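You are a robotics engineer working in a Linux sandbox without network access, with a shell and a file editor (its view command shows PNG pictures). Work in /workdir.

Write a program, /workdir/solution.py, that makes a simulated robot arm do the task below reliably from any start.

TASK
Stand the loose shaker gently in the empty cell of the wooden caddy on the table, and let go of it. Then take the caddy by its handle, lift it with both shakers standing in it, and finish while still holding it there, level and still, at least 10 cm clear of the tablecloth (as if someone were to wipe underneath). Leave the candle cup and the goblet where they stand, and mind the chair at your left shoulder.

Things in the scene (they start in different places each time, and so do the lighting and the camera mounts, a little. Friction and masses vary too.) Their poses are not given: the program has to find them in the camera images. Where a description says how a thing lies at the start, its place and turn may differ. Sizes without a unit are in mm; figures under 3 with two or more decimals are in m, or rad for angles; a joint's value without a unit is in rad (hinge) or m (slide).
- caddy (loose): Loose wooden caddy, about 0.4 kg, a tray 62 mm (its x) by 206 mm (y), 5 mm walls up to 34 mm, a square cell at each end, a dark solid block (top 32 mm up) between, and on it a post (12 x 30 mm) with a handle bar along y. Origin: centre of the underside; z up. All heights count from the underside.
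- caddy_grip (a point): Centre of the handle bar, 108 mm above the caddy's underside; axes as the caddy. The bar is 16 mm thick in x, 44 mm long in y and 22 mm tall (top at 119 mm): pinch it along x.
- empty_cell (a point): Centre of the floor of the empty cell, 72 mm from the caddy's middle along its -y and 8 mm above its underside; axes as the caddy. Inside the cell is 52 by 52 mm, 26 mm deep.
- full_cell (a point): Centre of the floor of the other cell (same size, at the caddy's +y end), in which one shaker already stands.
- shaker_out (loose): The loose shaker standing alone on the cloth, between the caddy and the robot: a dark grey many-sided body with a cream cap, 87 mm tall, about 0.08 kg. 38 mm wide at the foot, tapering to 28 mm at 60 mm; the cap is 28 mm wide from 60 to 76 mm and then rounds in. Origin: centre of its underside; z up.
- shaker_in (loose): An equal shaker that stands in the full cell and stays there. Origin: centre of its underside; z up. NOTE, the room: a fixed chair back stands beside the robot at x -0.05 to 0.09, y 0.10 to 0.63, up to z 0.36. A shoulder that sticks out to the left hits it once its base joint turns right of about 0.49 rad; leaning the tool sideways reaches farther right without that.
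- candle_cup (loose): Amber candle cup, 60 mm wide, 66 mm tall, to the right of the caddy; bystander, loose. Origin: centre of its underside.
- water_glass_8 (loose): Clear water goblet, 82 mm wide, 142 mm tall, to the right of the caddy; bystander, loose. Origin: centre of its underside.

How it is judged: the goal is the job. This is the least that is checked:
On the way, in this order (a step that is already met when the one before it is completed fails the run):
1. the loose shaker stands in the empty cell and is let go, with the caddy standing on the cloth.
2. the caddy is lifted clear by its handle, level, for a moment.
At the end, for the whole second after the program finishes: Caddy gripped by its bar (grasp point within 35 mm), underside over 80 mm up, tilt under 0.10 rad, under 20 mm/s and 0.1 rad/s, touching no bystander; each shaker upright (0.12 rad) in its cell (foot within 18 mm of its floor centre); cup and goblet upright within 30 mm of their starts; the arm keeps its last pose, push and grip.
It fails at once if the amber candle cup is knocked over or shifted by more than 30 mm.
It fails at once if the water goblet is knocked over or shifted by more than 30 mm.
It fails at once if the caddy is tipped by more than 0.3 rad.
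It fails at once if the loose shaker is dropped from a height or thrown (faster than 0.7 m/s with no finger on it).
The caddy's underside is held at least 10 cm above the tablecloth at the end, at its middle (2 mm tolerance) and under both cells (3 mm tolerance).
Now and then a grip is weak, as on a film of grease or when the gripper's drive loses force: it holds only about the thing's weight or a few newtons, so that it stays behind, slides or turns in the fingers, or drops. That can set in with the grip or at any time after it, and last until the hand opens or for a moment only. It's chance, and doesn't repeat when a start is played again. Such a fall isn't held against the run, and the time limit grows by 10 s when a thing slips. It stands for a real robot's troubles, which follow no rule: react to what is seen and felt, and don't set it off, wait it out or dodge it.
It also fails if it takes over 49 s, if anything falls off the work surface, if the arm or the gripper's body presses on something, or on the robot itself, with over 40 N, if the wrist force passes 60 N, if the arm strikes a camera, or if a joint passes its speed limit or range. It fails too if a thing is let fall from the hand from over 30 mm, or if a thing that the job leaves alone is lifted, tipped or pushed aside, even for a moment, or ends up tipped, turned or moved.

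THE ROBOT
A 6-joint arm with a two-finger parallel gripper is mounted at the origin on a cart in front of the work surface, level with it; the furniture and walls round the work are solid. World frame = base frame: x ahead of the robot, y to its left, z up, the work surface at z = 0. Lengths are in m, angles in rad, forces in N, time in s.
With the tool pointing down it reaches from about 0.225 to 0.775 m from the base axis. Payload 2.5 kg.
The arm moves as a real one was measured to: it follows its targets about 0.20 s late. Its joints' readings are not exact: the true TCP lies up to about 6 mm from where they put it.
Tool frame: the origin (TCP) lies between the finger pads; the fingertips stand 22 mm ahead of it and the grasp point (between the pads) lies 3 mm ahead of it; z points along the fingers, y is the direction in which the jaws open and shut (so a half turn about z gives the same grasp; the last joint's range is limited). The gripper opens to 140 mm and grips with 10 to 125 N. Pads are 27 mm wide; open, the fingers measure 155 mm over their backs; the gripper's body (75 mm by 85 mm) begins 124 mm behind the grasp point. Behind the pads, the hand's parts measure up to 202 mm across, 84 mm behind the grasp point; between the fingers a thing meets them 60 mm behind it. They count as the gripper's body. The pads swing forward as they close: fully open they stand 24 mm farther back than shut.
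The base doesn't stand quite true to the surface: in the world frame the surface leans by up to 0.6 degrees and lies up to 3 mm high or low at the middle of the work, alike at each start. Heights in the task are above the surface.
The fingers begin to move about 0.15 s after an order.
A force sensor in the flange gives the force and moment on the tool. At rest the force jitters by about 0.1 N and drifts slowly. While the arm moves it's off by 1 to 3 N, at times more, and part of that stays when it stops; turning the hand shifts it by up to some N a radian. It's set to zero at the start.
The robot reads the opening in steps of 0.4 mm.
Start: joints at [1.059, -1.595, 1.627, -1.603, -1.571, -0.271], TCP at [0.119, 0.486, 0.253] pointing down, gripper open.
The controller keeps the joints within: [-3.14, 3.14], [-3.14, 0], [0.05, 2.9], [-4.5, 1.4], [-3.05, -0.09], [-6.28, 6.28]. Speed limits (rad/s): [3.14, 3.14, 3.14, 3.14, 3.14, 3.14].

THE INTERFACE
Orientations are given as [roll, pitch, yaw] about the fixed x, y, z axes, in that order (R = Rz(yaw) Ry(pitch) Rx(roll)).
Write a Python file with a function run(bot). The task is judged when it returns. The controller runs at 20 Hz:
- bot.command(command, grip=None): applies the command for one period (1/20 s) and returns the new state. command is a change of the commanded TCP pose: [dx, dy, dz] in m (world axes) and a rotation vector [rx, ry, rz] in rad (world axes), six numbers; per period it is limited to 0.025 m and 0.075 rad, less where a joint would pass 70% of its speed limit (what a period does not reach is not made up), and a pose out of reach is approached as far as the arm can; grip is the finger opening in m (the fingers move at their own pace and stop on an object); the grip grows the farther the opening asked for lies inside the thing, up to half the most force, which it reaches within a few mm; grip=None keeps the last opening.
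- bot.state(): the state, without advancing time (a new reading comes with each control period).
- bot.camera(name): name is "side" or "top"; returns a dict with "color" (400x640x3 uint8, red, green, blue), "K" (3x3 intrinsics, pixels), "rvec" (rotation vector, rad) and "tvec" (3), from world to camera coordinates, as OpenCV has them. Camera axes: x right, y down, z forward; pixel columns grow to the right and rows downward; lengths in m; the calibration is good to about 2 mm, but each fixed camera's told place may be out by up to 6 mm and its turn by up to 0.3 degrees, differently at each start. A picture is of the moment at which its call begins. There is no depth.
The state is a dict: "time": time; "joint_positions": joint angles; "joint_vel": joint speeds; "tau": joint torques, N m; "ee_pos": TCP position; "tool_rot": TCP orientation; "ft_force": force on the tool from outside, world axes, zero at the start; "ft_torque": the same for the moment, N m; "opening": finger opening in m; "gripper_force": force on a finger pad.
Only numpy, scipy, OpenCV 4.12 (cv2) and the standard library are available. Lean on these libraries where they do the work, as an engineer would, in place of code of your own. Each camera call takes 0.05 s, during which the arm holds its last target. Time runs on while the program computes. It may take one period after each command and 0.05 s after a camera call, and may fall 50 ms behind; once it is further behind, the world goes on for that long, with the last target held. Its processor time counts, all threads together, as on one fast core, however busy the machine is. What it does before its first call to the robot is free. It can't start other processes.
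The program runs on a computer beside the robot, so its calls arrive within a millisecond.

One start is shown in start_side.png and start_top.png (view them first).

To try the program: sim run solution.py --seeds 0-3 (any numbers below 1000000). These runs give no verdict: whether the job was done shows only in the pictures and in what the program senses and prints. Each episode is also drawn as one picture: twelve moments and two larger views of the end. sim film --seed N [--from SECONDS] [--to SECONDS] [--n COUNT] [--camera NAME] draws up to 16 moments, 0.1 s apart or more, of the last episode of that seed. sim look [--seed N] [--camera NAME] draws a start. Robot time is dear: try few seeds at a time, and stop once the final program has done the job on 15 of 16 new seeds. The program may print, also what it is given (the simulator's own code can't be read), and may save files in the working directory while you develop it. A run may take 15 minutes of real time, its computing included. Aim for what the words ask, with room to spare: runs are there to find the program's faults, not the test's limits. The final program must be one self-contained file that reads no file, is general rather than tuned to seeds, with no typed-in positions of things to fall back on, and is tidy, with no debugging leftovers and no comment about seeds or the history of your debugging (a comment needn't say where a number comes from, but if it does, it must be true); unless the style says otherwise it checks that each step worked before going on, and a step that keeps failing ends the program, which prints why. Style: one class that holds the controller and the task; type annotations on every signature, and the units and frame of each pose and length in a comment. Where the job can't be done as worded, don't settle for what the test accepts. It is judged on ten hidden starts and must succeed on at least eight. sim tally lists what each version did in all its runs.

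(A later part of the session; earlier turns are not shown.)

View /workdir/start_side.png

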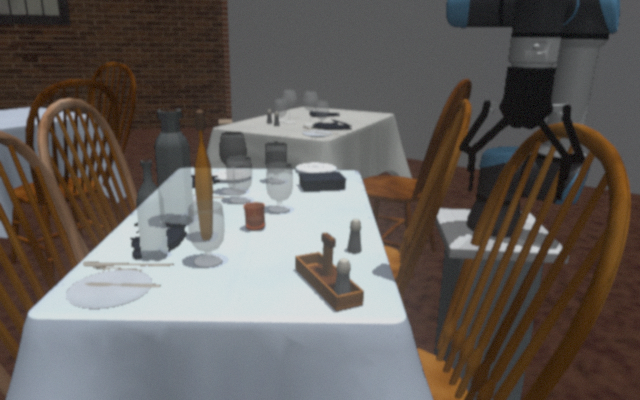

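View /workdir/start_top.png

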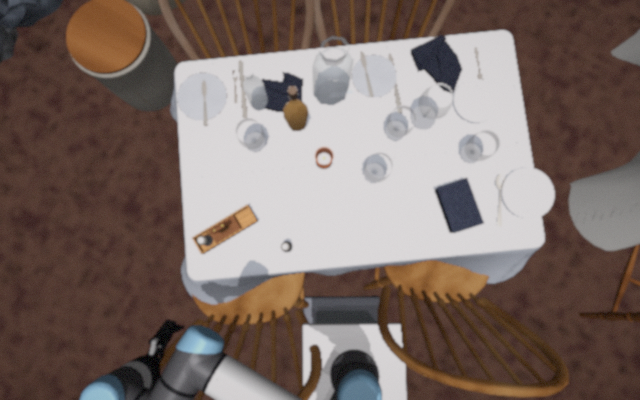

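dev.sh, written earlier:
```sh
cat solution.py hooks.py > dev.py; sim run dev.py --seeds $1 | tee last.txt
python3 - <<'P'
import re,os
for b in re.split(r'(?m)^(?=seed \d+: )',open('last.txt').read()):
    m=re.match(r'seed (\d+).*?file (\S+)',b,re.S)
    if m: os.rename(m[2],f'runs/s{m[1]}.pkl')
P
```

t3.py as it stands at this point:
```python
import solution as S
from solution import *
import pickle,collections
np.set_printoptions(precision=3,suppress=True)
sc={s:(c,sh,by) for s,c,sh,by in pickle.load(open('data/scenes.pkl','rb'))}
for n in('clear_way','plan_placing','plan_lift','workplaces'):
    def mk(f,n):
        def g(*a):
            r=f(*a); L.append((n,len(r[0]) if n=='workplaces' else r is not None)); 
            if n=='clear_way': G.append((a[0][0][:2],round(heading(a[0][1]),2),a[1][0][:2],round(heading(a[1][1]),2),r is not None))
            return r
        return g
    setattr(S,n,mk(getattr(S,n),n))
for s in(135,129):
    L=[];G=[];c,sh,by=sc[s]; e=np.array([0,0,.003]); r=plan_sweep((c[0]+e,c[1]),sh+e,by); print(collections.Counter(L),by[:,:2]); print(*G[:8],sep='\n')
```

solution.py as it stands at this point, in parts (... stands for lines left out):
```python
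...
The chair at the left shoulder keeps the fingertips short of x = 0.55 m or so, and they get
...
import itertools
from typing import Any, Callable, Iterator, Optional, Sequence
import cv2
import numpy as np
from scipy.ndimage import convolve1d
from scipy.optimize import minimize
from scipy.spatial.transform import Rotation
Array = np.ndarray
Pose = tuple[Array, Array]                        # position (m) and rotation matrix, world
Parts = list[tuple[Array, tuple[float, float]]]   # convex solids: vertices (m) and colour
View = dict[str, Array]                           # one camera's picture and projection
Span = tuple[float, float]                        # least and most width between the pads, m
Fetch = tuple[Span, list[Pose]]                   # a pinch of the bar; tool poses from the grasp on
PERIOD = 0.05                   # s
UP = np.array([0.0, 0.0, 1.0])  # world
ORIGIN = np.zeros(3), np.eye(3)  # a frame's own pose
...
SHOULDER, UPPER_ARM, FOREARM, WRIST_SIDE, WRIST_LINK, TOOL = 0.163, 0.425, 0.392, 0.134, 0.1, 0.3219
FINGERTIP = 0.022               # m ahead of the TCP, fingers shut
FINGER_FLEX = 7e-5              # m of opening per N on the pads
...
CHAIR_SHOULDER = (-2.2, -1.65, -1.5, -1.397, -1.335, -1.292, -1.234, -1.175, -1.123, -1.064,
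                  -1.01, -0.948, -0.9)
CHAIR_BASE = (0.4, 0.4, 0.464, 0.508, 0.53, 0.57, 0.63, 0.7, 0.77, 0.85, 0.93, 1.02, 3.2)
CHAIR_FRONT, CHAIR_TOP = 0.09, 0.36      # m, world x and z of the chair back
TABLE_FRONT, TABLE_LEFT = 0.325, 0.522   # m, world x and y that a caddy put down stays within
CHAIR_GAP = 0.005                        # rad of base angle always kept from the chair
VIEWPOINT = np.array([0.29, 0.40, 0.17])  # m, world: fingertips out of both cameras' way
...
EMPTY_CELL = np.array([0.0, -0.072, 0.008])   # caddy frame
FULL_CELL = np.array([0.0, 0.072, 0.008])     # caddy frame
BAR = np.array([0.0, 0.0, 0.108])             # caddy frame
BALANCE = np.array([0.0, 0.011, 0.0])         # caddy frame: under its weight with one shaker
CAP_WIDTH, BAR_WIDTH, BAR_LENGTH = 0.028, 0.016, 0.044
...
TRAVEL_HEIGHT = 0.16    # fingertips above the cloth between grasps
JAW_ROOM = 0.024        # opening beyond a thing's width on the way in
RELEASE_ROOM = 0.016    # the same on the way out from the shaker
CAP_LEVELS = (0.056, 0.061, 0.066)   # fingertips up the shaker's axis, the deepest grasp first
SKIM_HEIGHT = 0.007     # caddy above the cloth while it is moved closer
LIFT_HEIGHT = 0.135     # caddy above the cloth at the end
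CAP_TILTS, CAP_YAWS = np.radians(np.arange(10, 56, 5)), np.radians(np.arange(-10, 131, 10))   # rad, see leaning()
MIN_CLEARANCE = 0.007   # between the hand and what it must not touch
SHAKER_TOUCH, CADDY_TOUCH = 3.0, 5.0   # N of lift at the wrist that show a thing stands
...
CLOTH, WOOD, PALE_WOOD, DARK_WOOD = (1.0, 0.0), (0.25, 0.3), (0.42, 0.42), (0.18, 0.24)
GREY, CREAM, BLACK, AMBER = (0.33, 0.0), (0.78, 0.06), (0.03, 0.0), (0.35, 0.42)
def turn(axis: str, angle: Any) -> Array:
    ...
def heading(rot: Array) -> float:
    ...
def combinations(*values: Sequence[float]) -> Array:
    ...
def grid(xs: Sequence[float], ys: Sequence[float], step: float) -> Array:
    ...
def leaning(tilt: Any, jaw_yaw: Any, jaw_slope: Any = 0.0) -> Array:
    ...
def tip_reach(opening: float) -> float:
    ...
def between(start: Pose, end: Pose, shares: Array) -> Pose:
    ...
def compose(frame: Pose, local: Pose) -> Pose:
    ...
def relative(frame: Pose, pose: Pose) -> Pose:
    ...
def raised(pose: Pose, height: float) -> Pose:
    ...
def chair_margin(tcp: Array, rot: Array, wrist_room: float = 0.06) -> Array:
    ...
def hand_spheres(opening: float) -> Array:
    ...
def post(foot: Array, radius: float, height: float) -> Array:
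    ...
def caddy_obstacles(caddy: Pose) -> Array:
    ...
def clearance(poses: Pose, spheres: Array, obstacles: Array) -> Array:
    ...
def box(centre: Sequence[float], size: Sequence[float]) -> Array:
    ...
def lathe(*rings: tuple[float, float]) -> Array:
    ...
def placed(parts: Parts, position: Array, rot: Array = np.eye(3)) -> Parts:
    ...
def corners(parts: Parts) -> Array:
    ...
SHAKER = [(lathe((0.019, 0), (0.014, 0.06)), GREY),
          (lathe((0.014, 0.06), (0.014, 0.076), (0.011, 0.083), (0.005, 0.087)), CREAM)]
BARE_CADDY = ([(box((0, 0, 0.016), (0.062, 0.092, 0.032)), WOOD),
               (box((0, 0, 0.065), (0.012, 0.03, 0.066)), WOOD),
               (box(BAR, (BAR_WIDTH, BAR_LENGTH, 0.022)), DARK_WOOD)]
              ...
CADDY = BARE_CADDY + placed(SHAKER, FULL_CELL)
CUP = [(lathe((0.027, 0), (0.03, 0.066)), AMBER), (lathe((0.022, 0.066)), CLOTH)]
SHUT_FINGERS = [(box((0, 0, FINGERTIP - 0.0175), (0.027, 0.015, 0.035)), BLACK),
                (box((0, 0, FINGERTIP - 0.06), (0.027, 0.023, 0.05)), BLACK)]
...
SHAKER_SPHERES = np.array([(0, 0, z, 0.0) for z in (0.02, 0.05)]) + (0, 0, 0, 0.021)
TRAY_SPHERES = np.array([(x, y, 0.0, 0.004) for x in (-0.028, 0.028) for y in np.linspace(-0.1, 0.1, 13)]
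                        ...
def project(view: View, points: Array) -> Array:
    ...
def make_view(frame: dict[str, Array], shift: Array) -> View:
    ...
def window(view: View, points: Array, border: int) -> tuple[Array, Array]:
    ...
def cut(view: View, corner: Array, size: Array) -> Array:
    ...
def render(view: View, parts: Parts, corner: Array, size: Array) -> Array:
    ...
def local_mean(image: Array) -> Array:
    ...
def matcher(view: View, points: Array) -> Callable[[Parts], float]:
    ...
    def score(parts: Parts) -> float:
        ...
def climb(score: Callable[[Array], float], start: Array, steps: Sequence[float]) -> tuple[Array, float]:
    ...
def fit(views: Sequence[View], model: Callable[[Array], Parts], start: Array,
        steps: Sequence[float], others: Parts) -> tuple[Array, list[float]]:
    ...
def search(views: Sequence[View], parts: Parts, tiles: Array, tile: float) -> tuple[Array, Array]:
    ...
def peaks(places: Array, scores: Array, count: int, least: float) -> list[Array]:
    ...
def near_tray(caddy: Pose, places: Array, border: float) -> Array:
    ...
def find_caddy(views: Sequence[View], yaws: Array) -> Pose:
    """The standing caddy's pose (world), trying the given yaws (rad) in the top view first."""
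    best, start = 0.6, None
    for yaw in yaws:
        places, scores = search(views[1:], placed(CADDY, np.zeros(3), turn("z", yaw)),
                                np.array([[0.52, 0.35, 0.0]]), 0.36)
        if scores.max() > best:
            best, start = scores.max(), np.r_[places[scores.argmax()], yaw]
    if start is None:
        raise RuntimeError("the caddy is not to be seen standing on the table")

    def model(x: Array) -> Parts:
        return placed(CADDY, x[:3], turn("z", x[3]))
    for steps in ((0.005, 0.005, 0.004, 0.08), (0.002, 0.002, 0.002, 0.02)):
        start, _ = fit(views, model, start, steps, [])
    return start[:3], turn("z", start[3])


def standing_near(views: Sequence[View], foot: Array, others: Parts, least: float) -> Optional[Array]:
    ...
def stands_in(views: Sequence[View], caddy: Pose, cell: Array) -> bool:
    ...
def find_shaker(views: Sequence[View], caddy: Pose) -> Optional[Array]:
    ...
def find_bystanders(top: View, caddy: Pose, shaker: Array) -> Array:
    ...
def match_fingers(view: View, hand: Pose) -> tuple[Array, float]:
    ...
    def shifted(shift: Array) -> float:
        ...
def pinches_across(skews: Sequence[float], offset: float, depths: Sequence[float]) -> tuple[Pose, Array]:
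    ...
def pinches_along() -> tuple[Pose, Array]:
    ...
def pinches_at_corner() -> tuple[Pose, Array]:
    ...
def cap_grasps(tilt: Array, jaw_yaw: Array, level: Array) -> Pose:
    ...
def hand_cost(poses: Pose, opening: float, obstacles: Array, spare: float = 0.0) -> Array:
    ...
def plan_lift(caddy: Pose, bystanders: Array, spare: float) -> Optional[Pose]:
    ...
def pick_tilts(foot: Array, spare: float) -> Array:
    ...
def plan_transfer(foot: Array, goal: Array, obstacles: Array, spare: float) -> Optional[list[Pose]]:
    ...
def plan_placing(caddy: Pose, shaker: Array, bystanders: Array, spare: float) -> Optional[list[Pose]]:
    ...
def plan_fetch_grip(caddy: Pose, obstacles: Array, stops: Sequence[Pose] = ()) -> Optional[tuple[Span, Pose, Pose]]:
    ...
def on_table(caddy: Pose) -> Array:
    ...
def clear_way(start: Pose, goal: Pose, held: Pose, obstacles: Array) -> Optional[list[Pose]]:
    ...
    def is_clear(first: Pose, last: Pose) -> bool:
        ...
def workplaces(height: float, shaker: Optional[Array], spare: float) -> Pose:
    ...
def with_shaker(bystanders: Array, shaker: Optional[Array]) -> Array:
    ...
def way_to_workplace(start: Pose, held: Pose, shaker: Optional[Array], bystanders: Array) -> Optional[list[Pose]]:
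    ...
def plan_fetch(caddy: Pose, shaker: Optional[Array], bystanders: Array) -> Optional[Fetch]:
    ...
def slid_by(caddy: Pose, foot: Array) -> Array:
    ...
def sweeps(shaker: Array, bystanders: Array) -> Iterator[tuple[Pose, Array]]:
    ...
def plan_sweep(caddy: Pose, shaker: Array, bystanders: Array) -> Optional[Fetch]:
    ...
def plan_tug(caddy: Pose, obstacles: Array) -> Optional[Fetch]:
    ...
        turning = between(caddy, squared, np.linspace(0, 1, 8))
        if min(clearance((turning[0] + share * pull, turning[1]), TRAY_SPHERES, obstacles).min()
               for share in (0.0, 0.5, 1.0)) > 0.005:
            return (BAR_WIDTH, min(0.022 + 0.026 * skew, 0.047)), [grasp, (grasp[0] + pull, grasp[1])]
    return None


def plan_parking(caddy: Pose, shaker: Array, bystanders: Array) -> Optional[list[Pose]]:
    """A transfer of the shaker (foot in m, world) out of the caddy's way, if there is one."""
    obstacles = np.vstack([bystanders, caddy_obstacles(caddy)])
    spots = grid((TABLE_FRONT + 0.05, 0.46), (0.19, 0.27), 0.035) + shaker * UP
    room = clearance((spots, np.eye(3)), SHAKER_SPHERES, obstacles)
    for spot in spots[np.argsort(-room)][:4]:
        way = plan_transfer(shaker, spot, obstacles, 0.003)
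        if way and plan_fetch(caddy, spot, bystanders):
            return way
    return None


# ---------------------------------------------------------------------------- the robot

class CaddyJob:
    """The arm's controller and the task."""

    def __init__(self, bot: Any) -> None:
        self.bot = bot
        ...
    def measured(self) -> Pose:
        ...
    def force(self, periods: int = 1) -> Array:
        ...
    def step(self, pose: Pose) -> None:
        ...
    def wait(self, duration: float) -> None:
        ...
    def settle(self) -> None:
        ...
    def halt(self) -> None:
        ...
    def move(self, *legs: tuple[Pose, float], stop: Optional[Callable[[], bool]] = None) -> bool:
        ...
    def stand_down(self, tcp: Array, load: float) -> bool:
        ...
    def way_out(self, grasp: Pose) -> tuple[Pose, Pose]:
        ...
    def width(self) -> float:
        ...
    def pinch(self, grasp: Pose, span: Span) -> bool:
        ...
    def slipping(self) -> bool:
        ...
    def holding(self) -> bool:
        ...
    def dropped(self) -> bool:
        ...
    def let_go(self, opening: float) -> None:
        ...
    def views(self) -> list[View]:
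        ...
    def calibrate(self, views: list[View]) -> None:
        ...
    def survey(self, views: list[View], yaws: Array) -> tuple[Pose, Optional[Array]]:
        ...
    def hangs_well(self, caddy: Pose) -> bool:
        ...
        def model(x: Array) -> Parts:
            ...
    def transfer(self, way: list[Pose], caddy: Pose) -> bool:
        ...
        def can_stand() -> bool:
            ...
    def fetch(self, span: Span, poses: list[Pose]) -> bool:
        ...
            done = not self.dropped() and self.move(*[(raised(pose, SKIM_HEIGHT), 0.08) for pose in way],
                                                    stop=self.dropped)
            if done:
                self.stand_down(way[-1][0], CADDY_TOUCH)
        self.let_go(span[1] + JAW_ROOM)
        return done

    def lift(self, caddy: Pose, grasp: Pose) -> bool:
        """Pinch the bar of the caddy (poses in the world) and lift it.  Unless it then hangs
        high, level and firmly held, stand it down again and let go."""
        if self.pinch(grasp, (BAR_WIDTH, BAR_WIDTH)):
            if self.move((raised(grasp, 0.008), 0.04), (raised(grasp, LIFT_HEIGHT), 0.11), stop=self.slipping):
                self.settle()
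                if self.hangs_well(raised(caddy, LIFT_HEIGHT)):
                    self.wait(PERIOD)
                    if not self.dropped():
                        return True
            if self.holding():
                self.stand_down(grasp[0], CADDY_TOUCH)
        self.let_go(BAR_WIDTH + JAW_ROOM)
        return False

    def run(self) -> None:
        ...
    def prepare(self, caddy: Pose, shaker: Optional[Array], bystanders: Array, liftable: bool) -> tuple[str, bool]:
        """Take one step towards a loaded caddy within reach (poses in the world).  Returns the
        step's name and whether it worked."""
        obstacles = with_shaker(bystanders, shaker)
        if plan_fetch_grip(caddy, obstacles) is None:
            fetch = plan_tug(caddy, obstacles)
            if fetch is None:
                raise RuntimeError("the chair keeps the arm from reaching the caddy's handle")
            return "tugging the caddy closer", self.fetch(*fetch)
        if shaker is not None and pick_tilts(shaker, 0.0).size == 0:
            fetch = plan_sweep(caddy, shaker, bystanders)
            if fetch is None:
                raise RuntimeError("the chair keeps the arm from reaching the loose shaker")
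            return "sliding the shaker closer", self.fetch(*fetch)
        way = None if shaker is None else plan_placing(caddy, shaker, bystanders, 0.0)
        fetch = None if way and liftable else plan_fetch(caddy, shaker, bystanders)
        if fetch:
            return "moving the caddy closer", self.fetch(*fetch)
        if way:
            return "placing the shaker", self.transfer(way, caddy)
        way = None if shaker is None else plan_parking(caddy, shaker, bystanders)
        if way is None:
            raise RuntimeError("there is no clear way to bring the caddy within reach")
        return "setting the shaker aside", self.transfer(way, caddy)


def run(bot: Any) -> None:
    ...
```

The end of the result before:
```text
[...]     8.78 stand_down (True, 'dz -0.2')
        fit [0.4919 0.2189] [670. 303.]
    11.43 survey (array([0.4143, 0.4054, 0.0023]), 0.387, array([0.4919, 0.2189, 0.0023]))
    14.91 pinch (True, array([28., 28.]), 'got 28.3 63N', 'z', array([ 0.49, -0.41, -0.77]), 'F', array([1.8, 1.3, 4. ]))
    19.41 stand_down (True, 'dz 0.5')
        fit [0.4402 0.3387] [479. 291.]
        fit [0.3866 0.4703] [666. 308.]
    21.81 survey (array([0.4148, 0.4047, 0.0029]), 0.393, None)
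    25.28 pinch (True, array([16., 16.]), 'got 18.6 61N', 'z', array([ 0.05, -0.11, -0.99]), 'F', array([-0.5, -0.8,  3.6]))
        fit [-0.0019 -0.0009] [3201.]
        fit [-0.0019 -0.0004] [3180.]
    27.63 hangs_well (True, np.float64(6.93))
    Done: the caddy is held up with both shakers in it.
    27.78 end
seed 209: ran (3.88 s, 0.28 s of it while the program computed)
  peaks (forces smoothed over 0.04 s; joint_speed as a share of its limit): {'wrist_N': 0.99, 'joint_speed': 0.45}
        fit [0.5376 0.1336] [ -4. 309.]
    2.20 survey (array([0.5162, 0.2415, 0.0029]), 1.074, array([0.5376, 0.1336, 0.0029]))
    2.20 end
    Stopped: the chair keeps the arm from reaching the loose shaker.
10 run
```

```bash
cd /workdir; cp solution.py v1.py; python3 - <<'E'
t=open('solution.py').read()
def rep(a,b):
    global t
    assert a in t,a
    t=t.replace(a,b)
def sec(a,b,new):
    global t
    i=t.index(a); j=t.index(b,i); t=t[:i]+new+t[j:]
rep("best, start = 0.6, None","best, start = 0.5, None")
sec("def plan_parking","# ---------------------------------------------------------------------------- the robot",'''def parking_spots(height: float) -> Array:
    """Places (m, world) on the cloth at z = height, clear of the workplaces, the farthest first."""
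    spots = grid((TABLE_FRONT + 0.05, 0.46), (0.19, 0.27), 0.035) + height * UP
    return spots[np.argsort(spots[:, 1] + 0.5 * spots[:, 0])]


def plan_parking(caddy: Pose, shaker: Array, bystanders: Array) -> Optional[list[Pose]]:
    """A transfer of the shaker (foot in m, world) out of the caddy's way, if there is one."""
    for spot in parking_spots(shaker[2])[:5]:
        way = plan_transfer(shaker, spot, np.vstack([bystanders, caddy_obstacles(caddy)]), 0.003)
        if way and plan_fetch(caddy, spot, bystanders):
            return way
    return None


def plan_stroke(caddy: Pose, lever: Pose) -> Optional[tuple[Pose, Pose]]:
    """First and last tool pose (world) of a stroke with which the held shaker pushes the end of
    the bar, so that the caddy (world) slides lengthwise, through its balance point.  lever is
    the tool's rotation and its position (m) from the shaker's axis at the height of the bar."""
    for aside in (0.006, 0.003, 0.0, -0.003):
        direction = caddy[1] @ turn("z", aside / 0.033 - 0.02)[:, 1]
        touch = caddy[0] + caddy[1] @ (aside, -0.041, 0.119) + lever[0]
        start = touch - 0.007 * direction, lever[1]
        if chair_margin(*start) > CHAIR_GAP:
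            length = min(0.07, (caddy[0][0] - 0.538) / max(-direction[0], 0.1), 0.435 - caddy[0][1])
            return (start, (touch + length * direction, lever[1])) if length > 0.01 else None
    return None


def plan_nudge(caddy: Pose, shaker: Array, bystanders: Array) -> Optional[tuple[Pose, Pose, Pose]]:
    """How to nudge a caddy (world) that the fingers don't reach with the loose shaker (foot in m,
    world): its grasp (world), the lever for plan_stroke, and where to stand it down (world)."""
    obstacles = np.vstack([bystanders, caddy_obstacles(caddy)])
    tilts, yaws = combinations(np.radians(np.arange(35, 61, 5)), CAP_YAWS)
    for level, tilt in itertools.product(CAP_LEVELS, CAP_TILTS[3:]):
        tcp, rot = cap_grasps(np.full_like(CAP_YAWS, tilt), CAP_YAWS, np.full_like(CAP_YAWS, level))
        spots = np.vstack([parking_spots(shaker[2]), shaker])
        costs = [hand_cost((spot + tcp, rot), CAP_WIDTH + JAW_ROOM, obstacles) + abs(CAP_YAWS - 1.1) for spot in spots]
        free = clearance((spots, np.eye(3)), SHAKER_SPHERES, obstacles) > 0.01
        if not np.isfinite(costs[-1]).any():
            continue
        k = next((k for k, cost in enumerate(costs) if free[k] and np.isfinite(cost).any()), -1)
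        i, j = costs[-1].argmin(), costs[k].argmin()
        swing = np.maximum(tilts - tilt, 0.0)
        overlap = (0.011 - 0.016 * np.sin(swing)) / np.cos(swing)
        rots = leaning(tilt + swing, yaws)
        levers = (level - overlap)[:, None] * -leaning(swing, yaws)[..., 2] - tip_reach(CAP_WIDTH) * rots[..., 2]
        behind_bar = caddy[0] + caddy[1] @ (0.0, -0.048, 0.119)
        best = chair_margin(behind_bar + levers, rots).argmax()
        lever = levers[best], rots[best]
        if (plan_stroke(caddy, lever) and (level == CAP_LEVELS[-1] or chair_margin(behind_bar + lever[0], lever[1]) > 0.015)
                and clearance((behind_bar - 0.02 * UP, np.eye(3)), SHAKER_SPHERES, bystanders) > 0.01):
            return (shaker + tcp[i], rot[i]), lever, (spots[k] + tcp[j], rot[j])
    return None


''')
rep('''    def lift(self''','''    def nudge(self, caddy: Pose, grasp: Pose, lever: Pose, release: Pose) -> bool:
        """Pick up the shaker, push the caddy closer with it stroke by stroke, stand it down and
        let go.  The poses (world) are those of plan_nudge."""
        done = self.pinch(grasp, (CAP_WIDTH, CAP_WIDTH))
        if done:
            stroke = plan_stroke(caddy, lever)
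            done = self.move((raised(grasp, 0.02), 0.1), stop=self.slipping)
            if not done:
                self.stand_down(grasp[0], SHAKER_TOUCH)
        if done:
            done = self.move((raised(grasp, 0.135), 0.25), (raised(stroke[0], 0.025), 0.25), stop=self.slipping)
            for _ in range(3):
                if not (done and stroke):
                    break
                done = self.move((stroke[0], 0.07), (stroke[1], 0.07), stop=self.slipping)
                self.settle()
                caddy = find_caddy(self.views(), heading(caddy[1]) + np.array([-0.25, 0.0, 0.25]))
                stroke = plan_stroke(caddy, lever) if caddy[0][0] > 0.548 else None
            if self.holding():
                self.move((raised(self.target, 0.025), 0.12), (raised(release, 0.135), 0.25))
                self.stand_down(release[0], SHAKER_TOUCH)
        self.let_go(CAP_WIDTH + RELEASE_ROOM)
        return done

    def lift(self''')
rep('''            if fetch is None:
                raise RuntimeError("the chair keeps the arm from reaching the caddy's handle")
            return "tugging the caddy closer", self.fetch(*fetch)
''','''            if fetch:
                return "tugging the caddy closer", self.fetch(*fetch)
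            nudge = None if shaker is None else plan_nudge(caddy, shaker, bystanders)
            if nudge:
                return "nudging the caddy closer", self.nudge(caddy, *nudge)
            raise RuntimeError("the chair keeps the arm from reaching the caddy's handle")
''')
open('solution.py','w').write(t)
t=open('hooks.py').read()
t=t.replace("_run0=","""_fc=find_caddy
def find_caddy(v,y):
    r=_fc(v,y)
    if len(y)==3: print('    tracked',r[0],round(heading(r[1]),3))
    return r
_run0=""")
open('hooks.py','w').write(t)
E
cat > t4.py <<'E'
from solution import *
import pickle,time
np.set_printoptions(precision=3,suppress=True)
S=[x for x in pickle.load(open('data/scenes.pkl','rb')) if x[1][0][0]>.57]
by=S[-1][3][:1]
for s,c,y,sh in((202,(0.6096, 0.276,0),.463,(0.4054, 0.2606,0)),(203,(0.59,0.2908,0),.603,(0.3924, 0.2453,0)),(205,(0.6212, 0.2706,0),-.133,(0.5183, 0.307,0))): S.append((s,(np.array(c),turn('z',y)),np.array(sh),by))
for s,c,sh,by in S:
    e=np.array([0,-.004*(s<200),.003]);c=(c[0]+e,c[1]);t=time.time(); r=plan_nudge(c,sh+e,by); print(s,c[0],round(heading(c[1]),2),sh,'%.2fs'%(time.time()-t),end=' ')
    if r is None: print('none');continue
    g,l,p=r; print('pick',g[1][:,2],g[0][2].round(3),'tool',l[1][:,2],'park',p[0][:2],end=' -> ')
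    for k in range(3):
        st=plan_stroke(c,l)
        if st is None or c[0][0]<.548: break
        d=st[1][0]-st[0][0]; c=(c[0]+d*(1-.007/np.linalg.norm(d)),c[1]); print(c[0][:2],end='')
    print()
E
python3 t4.py
```

```text
2 [0.598 0.286 0.003] 0.21 [0.489 0.194 0.   ] 0.18s pick [ 0.492 -0.413 -0.766] 0.086 tool [ 0.709 -0.41  -0.574] park [0.366 0.201] -> [0.591 0.355][0.565 0.42 ][0.56  0.434]
5 [0.631 0.28  0.003] 0.48 [0.471 0.256 0.   ] 0.18s none
13 [0.574 0.377 0.003] 0.53 [0.545 0.209 0.   ] 0.17s none
111 [0.573 0.236 0.003] 0.66 [0.496 0.184 0.   ] 0.16s none
113 [0.599 0.292 0.003] 0.33 [0.384 0.332 0.   ] 0.16s pick [ 0.366 -0.211 -0.906] 0.089 tool [ 0.709 -0.41  -0.574] park [0.367 0.195] -> [0.572 0.357][0.539 0.418]
114 [0.578 0.294 0.003] 0.46 [0.424 0.116 0.   ] 0.14s pick [ 0.413 -0.492 -0.766] 0.086 tool [ 0.709 -0.41  -0.574] park [0.366 0.201] -> [0.538 0.35 ]
128 [0.617 0.282 0.003] 0.29 [0.38 0.24 0.  ] 0.18s none
133 [0.6   0.312 0.003] 0.53 [0.464 0.208 0.   ] 0.20s none
169 [0.613 0.356 0.003] 0.47 [0.392 0.3   0.   ] 0.16s pick [ 0.366 -0.211 -0.906] 0.089 tool [ 0.72  -0.262 -0.643] park [0.367 0.195] -> [0.588 0.422][0.58  0.432]
202 [0.61  0.276 0.003] 0.46 [0.405 0.261 0.   ] 0.19s none
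203 [0.59  0.291 0.003] 0.6 [0.392 0.245 0.   ] 0.13s pick [ 0.366 -0.211 -0.906] 0.089 tool [ 0.77  -0.28  -0.574] park [0.367 0.195] -> [0.546 0.345]
205 [0.621 0.271 0.003] -0.13 [0.518 0.307 0.   ] 0.13s pick [ 0.433 -0.25  -0.866] 0.088 tool [ 0.709 -0.41  -0.574] park [0.367 0.197] -> [0.638 0.339]
```

```bash
cd /workdir; cat > t5.py <<'E'
from solution import *
tilts, yaws = combinations(np.radians(np.arange(35, 71, 5)), CAP_YAWS)
for level in(.056,.066):
 for tg in (10,15,25,35,45):
    tilt=np.radians(tg); swing = np.maximum(tilts - tilt, 0.0); overlap = np.maximum(0.011 - 0.016 * np.sin(swing),0) / np.cos(swing); rots = leaning(tilt + swing, yaws)
    levers = (level - overlap)[:, None] * -leaning(swing, yaws)[..., 2] - tip_reach(CAP_WIDTH) * rots[..., 2]
    o=[]
    for y in(.2,.24,.28,.32):
        for x in np.arange(.68,.5,-.001):
            m=chair_margin(np.array([x,y,.122])+levers,rots)
            if m.max()>CHAIR_GAP: o.append('%.3f(%d,%d)'%(x,np.degrees(tilts[m.argmax()]),np.degrees(yaws[m.argmax()])));break
    print(level,tg,*o)
E
python3 t5.py
```

```text
0.056 10 0.609(55,59) 0.620(50,59) 0.629(50,70) 0.634(50,70)
0.056 15 0.606(55,59) 0.616(50,59) 0.626(50,70) 0.630(50,70)
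0.056 25 0.599(55,59) 0.609(55,59) 0.618(50,70) 0.623(50,70)
0.056 35 0.588(55,50) 0.601(55,59) 0.609(50,70) 0.615(50,70)
0.056 45 0.580(55,50) 0.593(55,59) 0.600(50,70) 0.606(50,70)
0.066 10 0.621(55,59) 0.630(50,59) 0.640(50,70) 0.644(50,70)
0.066 15 0.618(55,59) 0.626(55,59) 0.636(50,70) 0.640(50,70)
0.066 25 0.609(55,59) 0.619(55,59) 0.628(55,70) 0.632(50,70)
0.066 35 0.596(55,50) 0.611(55,59) 0.619(55,70) 0.623(55,70)
0.066 45 0.587(55,50) 0.601(55,59) 0.608(55,70) 0.613(55,70)
```

```bash
cd /workdir; python3 - <<'E'
t=open('solution.py').read()
def rep(a,b):
    global t
    assert a in t,a
    t=t.replace(a,b)
rep("(0.006, 0.003, 0.0, -0.003):","(0.006, 0.003, 0.0, -0.003, -0.006, -0.009):")
rep("touch - 0.007 * direction","touch - 0.006 * direction")
rep("CAP_TILTS[3:]","CAP_TILTS[2:]")
rep("chair_margin(behind_bar + lever[0], lever[1]) > 0.015)","chair_margin(behind_bar + lever[0], lever[1]) > 0.01)")
rep("nudge = None if shaker is None else plan_nudge","nudge = None if shaker is None or heading(caddy[1]) < 0.1 else plan_nudge")
open('solution.py','w').write(t)
E
python3 t4.py; bash dev.sh 203,113 | grep -v "calibrate\|file runs\|drawn\|printed"
```

```text
2 [0.598 0.286 0.003] 0.21 [0.489 0.194 0.   ] 0.32s pick [ 0.492 -0.413 -0.766] 0.086 tool [ 0.709 -0.41  -0.574] park [0.366 0.201] -> [0.591 0.354][0.566 0.418][0.56  0.433]
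5 [0.631 0.28  0.003] 0.48 [0.471 0.256 0.   ] 0.29s none
13 [0.574 0.377 0.003] 0.53 [0.545 0.209 0.   ] 0.20s none
111 [0.573 0.236 0.003] 0.66 [0.496 0.184 0.   ] 0.18s none
113 [0.599 0.292 0.003] 0.33 [0.384 0.332 0.   ] 0.09s pick [ 0.296 -0.171 -0.94 ] 0.084 tool [ 0.709 -0.41  -0.574] park [0.37  0.196] -> [0.572 0.356][0.54  0.417]
114 [0.578 0.294 0.003] 0.46 [0.424 0.116 0.   ] 0.18s pick [ 0.413 -0.492 -0.766] 0.086 tool [ 0.709 -0.41  -0.574] park [0.366 0.201] -> [0.539 0.349]
128 [0.617 0.282 0.003] 0.29 [0.38 0.24 0.  ] 0.17s pick [ 0.296 -0.171 -0.94 ] 0.089 tool [ 0.709 -0.41  -0.574] park [0.37  0.196] -> [0.617 0.351][0.611 0.42 ]
133 [0.6   0.312 0.003] 0.53 [0.464 0.208 0.   ] 0.19s pick [ 0.497 -0.287 -0.819] 0.087 tool [ 0.77  -0.28  -0.574] park [0.367 0.199] -> [0.584 0.379][0.549 0.421][0.541 0.431]
169 [0.613 0.356 0.003] 0.47 [0.392 0.3   0.   ] 0.21s pick [ 0.296 -0.171 -0.94 ] 0.089 tool [ 0.72  -0.262 -0.643] park [0.37  0.196] -> [0.582 0.419][0.573 0.431]
202 [0.61  0.276 0.003] 0.46 [0.405 0.261 0.   ] 0.17s pick [ 0.296 -0.171 -0.94 ] 0.089 tool [ 0.709 -0.41  -0.574] park [0.37  0.196] -> [0.598 0.344][0.558 0.4  ][0.539 0.426]
203 [0.59  0.291 0.003] 0.6 [0.392 0.245 0.   ] 0.09s pick [ 0.296 -0.171 -0.94 ] 0.084 tool [ 0.77  -0.28  -0.574] park [0.37  0.196] -> [0.547 0.345]
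205 [0.621 0.271 0.003] -0.13 [0.518 0.307 0.   ] 0.16s pick [ 0.433 -0.25  -0.866] 0.088 tool [ 0.709 -0.41  -0.574] park [0.367 0.197] -> [0.638 0.338]
seed 203: ran (44.64 s, 1.04 s of it while the program computed)
  peaks (forces smoothed over 0.04 s; joint_speed as a share of its limit): {'wrist_N': 8.49, 'joint_speed': 0.46}
        fit [0.3924 0.2453] [398. 258.]
    2.20 survey (array([0.59  , 0.2908, 0.0044]), 0.603, array([0.3924, 0.2453, 0.0044]))
    5.57 pinch (True, array([28., 28.]), 'got 27.5 62N', 'z', array([ 0.3 , -0.17, -0.94]), 'F', array([ 0.8, -1. ,  4.3]))
        tracked [0.5457 0.3393 0.0049] 0.55
    14.96 stand_down (True, 'dz -0.5')
        fit [0.3773 0.1904] [546. 246.]
    17.46 survey (array([0.5451, 0.3394, 0.0041]), 0.55, array([0.3773, 0.1904, 0.0041]))
    21.40 pinch (True, array([16., 37.]), 'got 17.8 61N', 'z', array([ 0.56, -0.39, -0.73]), 'F', array([1.9, 0.3, 2.6]))
    25.35 stand_down (True, 'dz 1.0')
        fit [0.3771 0.19  ] [497. 246.]
    27.60 survey (array([0.4312, 0.3413, 0.0027]), 0.926, array([0.3771, 0.19  , 0.0027]))
    30.93 pinch (True, array([28., 28.]), 'got 27.8 62N', 'z', array([ 0.32, -0.27, -0.91]), 'F', array([ 1.1, -0.3,  4.1]))
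    35.28 stand_down (True, 'dz 3.8')
        fit [0.4875 0.2984] [470. 297.]
        fit [0.3704 0.3872] [499. 238.]
    37.78 survey (array([0.4311, 0.3416, 0.0026]), 0.928, None)
    40.84 pinch (True, array([16., 16.]), 'got 18.6 61N', 'z', array([ 0.21, -0.16, -0.97]), 'F', array([ 1.8, -0.1,  2.9]))
        fit [0.0001 0.0185] [2701.]
        fit [0.0001 0.0064] [2664.]
    43.19 hangs_well (True, np.float64(7.55))
    Done: the caddy is held up with both shakers in it.
    43.34 end
seed 113: stopped at 49.00 s: out of time (49.0 s, 1.22 s of it while the program computed)
  peaks (forces smoothed over 0.04 s; joint_speed as a share of its limit): {'wrist_N': 8.05, 'joint_speed': 0.5}
        fit [0.3817 0.325 ] [720. 276.]
    2.20 survey (array([0.5996, 0.2899, 0.002 ]), 0.33, array([0.3817, 0.325 , 0.002 ]))
    5.28 pinch (True, array([28., 28.]), 'got 27.8 62N', 'z', array([ 0.3 , -0.17, -0.94]), 'F', array([-4.5, -0.6,  4.4]))
    6.12 stand_down (True, 'dz 0.1')
    Nudging the caddy closer failed; looking again.
        fit [0.3818 0.3254] [713. 280.]
    8.38 survey (array([0.5995, 0.2899, 0.0022]), 0.332, array([0.3818, 0.3254, 0.0022]))
    11.38 pinch (True, array([28., 28.]), 'got 27.8 62N', 'z', array([ 0.3 , -0.17, -0.94]), 'F', array([-4.2, -0. ,  3.7]))
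        tracked [0.574  0.3539 0.0028] 0.264
        tracked [0.5476 0.4169 0.0031] 0.192
    23.19 stand_down (True, 'dz -1.7')
        fit [0.3755 0.1911] [644. 264.]
    25.79 survey (array([0.5472, 0.4172, 0.0023]), 0.185, array([0.3755, 0.1911, 0.0023]))
    28.93 pinch (True, array([44., 44.]), 'got 45.0 63N', 'z', array([ 0.58,  0.11, -0.81]), 'F', array([-6.6, -1.2,  2.4]))
    33.38 stand_down (True, 'dz -1.2')
        fit [0.3756 0.1912] [630. 264.]
    35.63 survey (array([0.415 , 0.4038, 0.0019]), 0.255, array([0.3756, 0.1912, 0.0019]))
    39.13 pinch (True, array([28., 28.]), 'got 27.8 62N', 'z', array([ 0.17, -0.3 , -0.94]), 'F', array([-2.9,  0.1,  4.2]))
    43.48 stand_down (True, 'dz 3.6')
        fit [0.4317 0.3329] [348. 254.]
        fit [0.3953 0.479 ] [535. 278.]
    46.28 survey (array([0.4152, 0.4039, 0.0029]), 0.258, None)
    48.97 end
2 run
```

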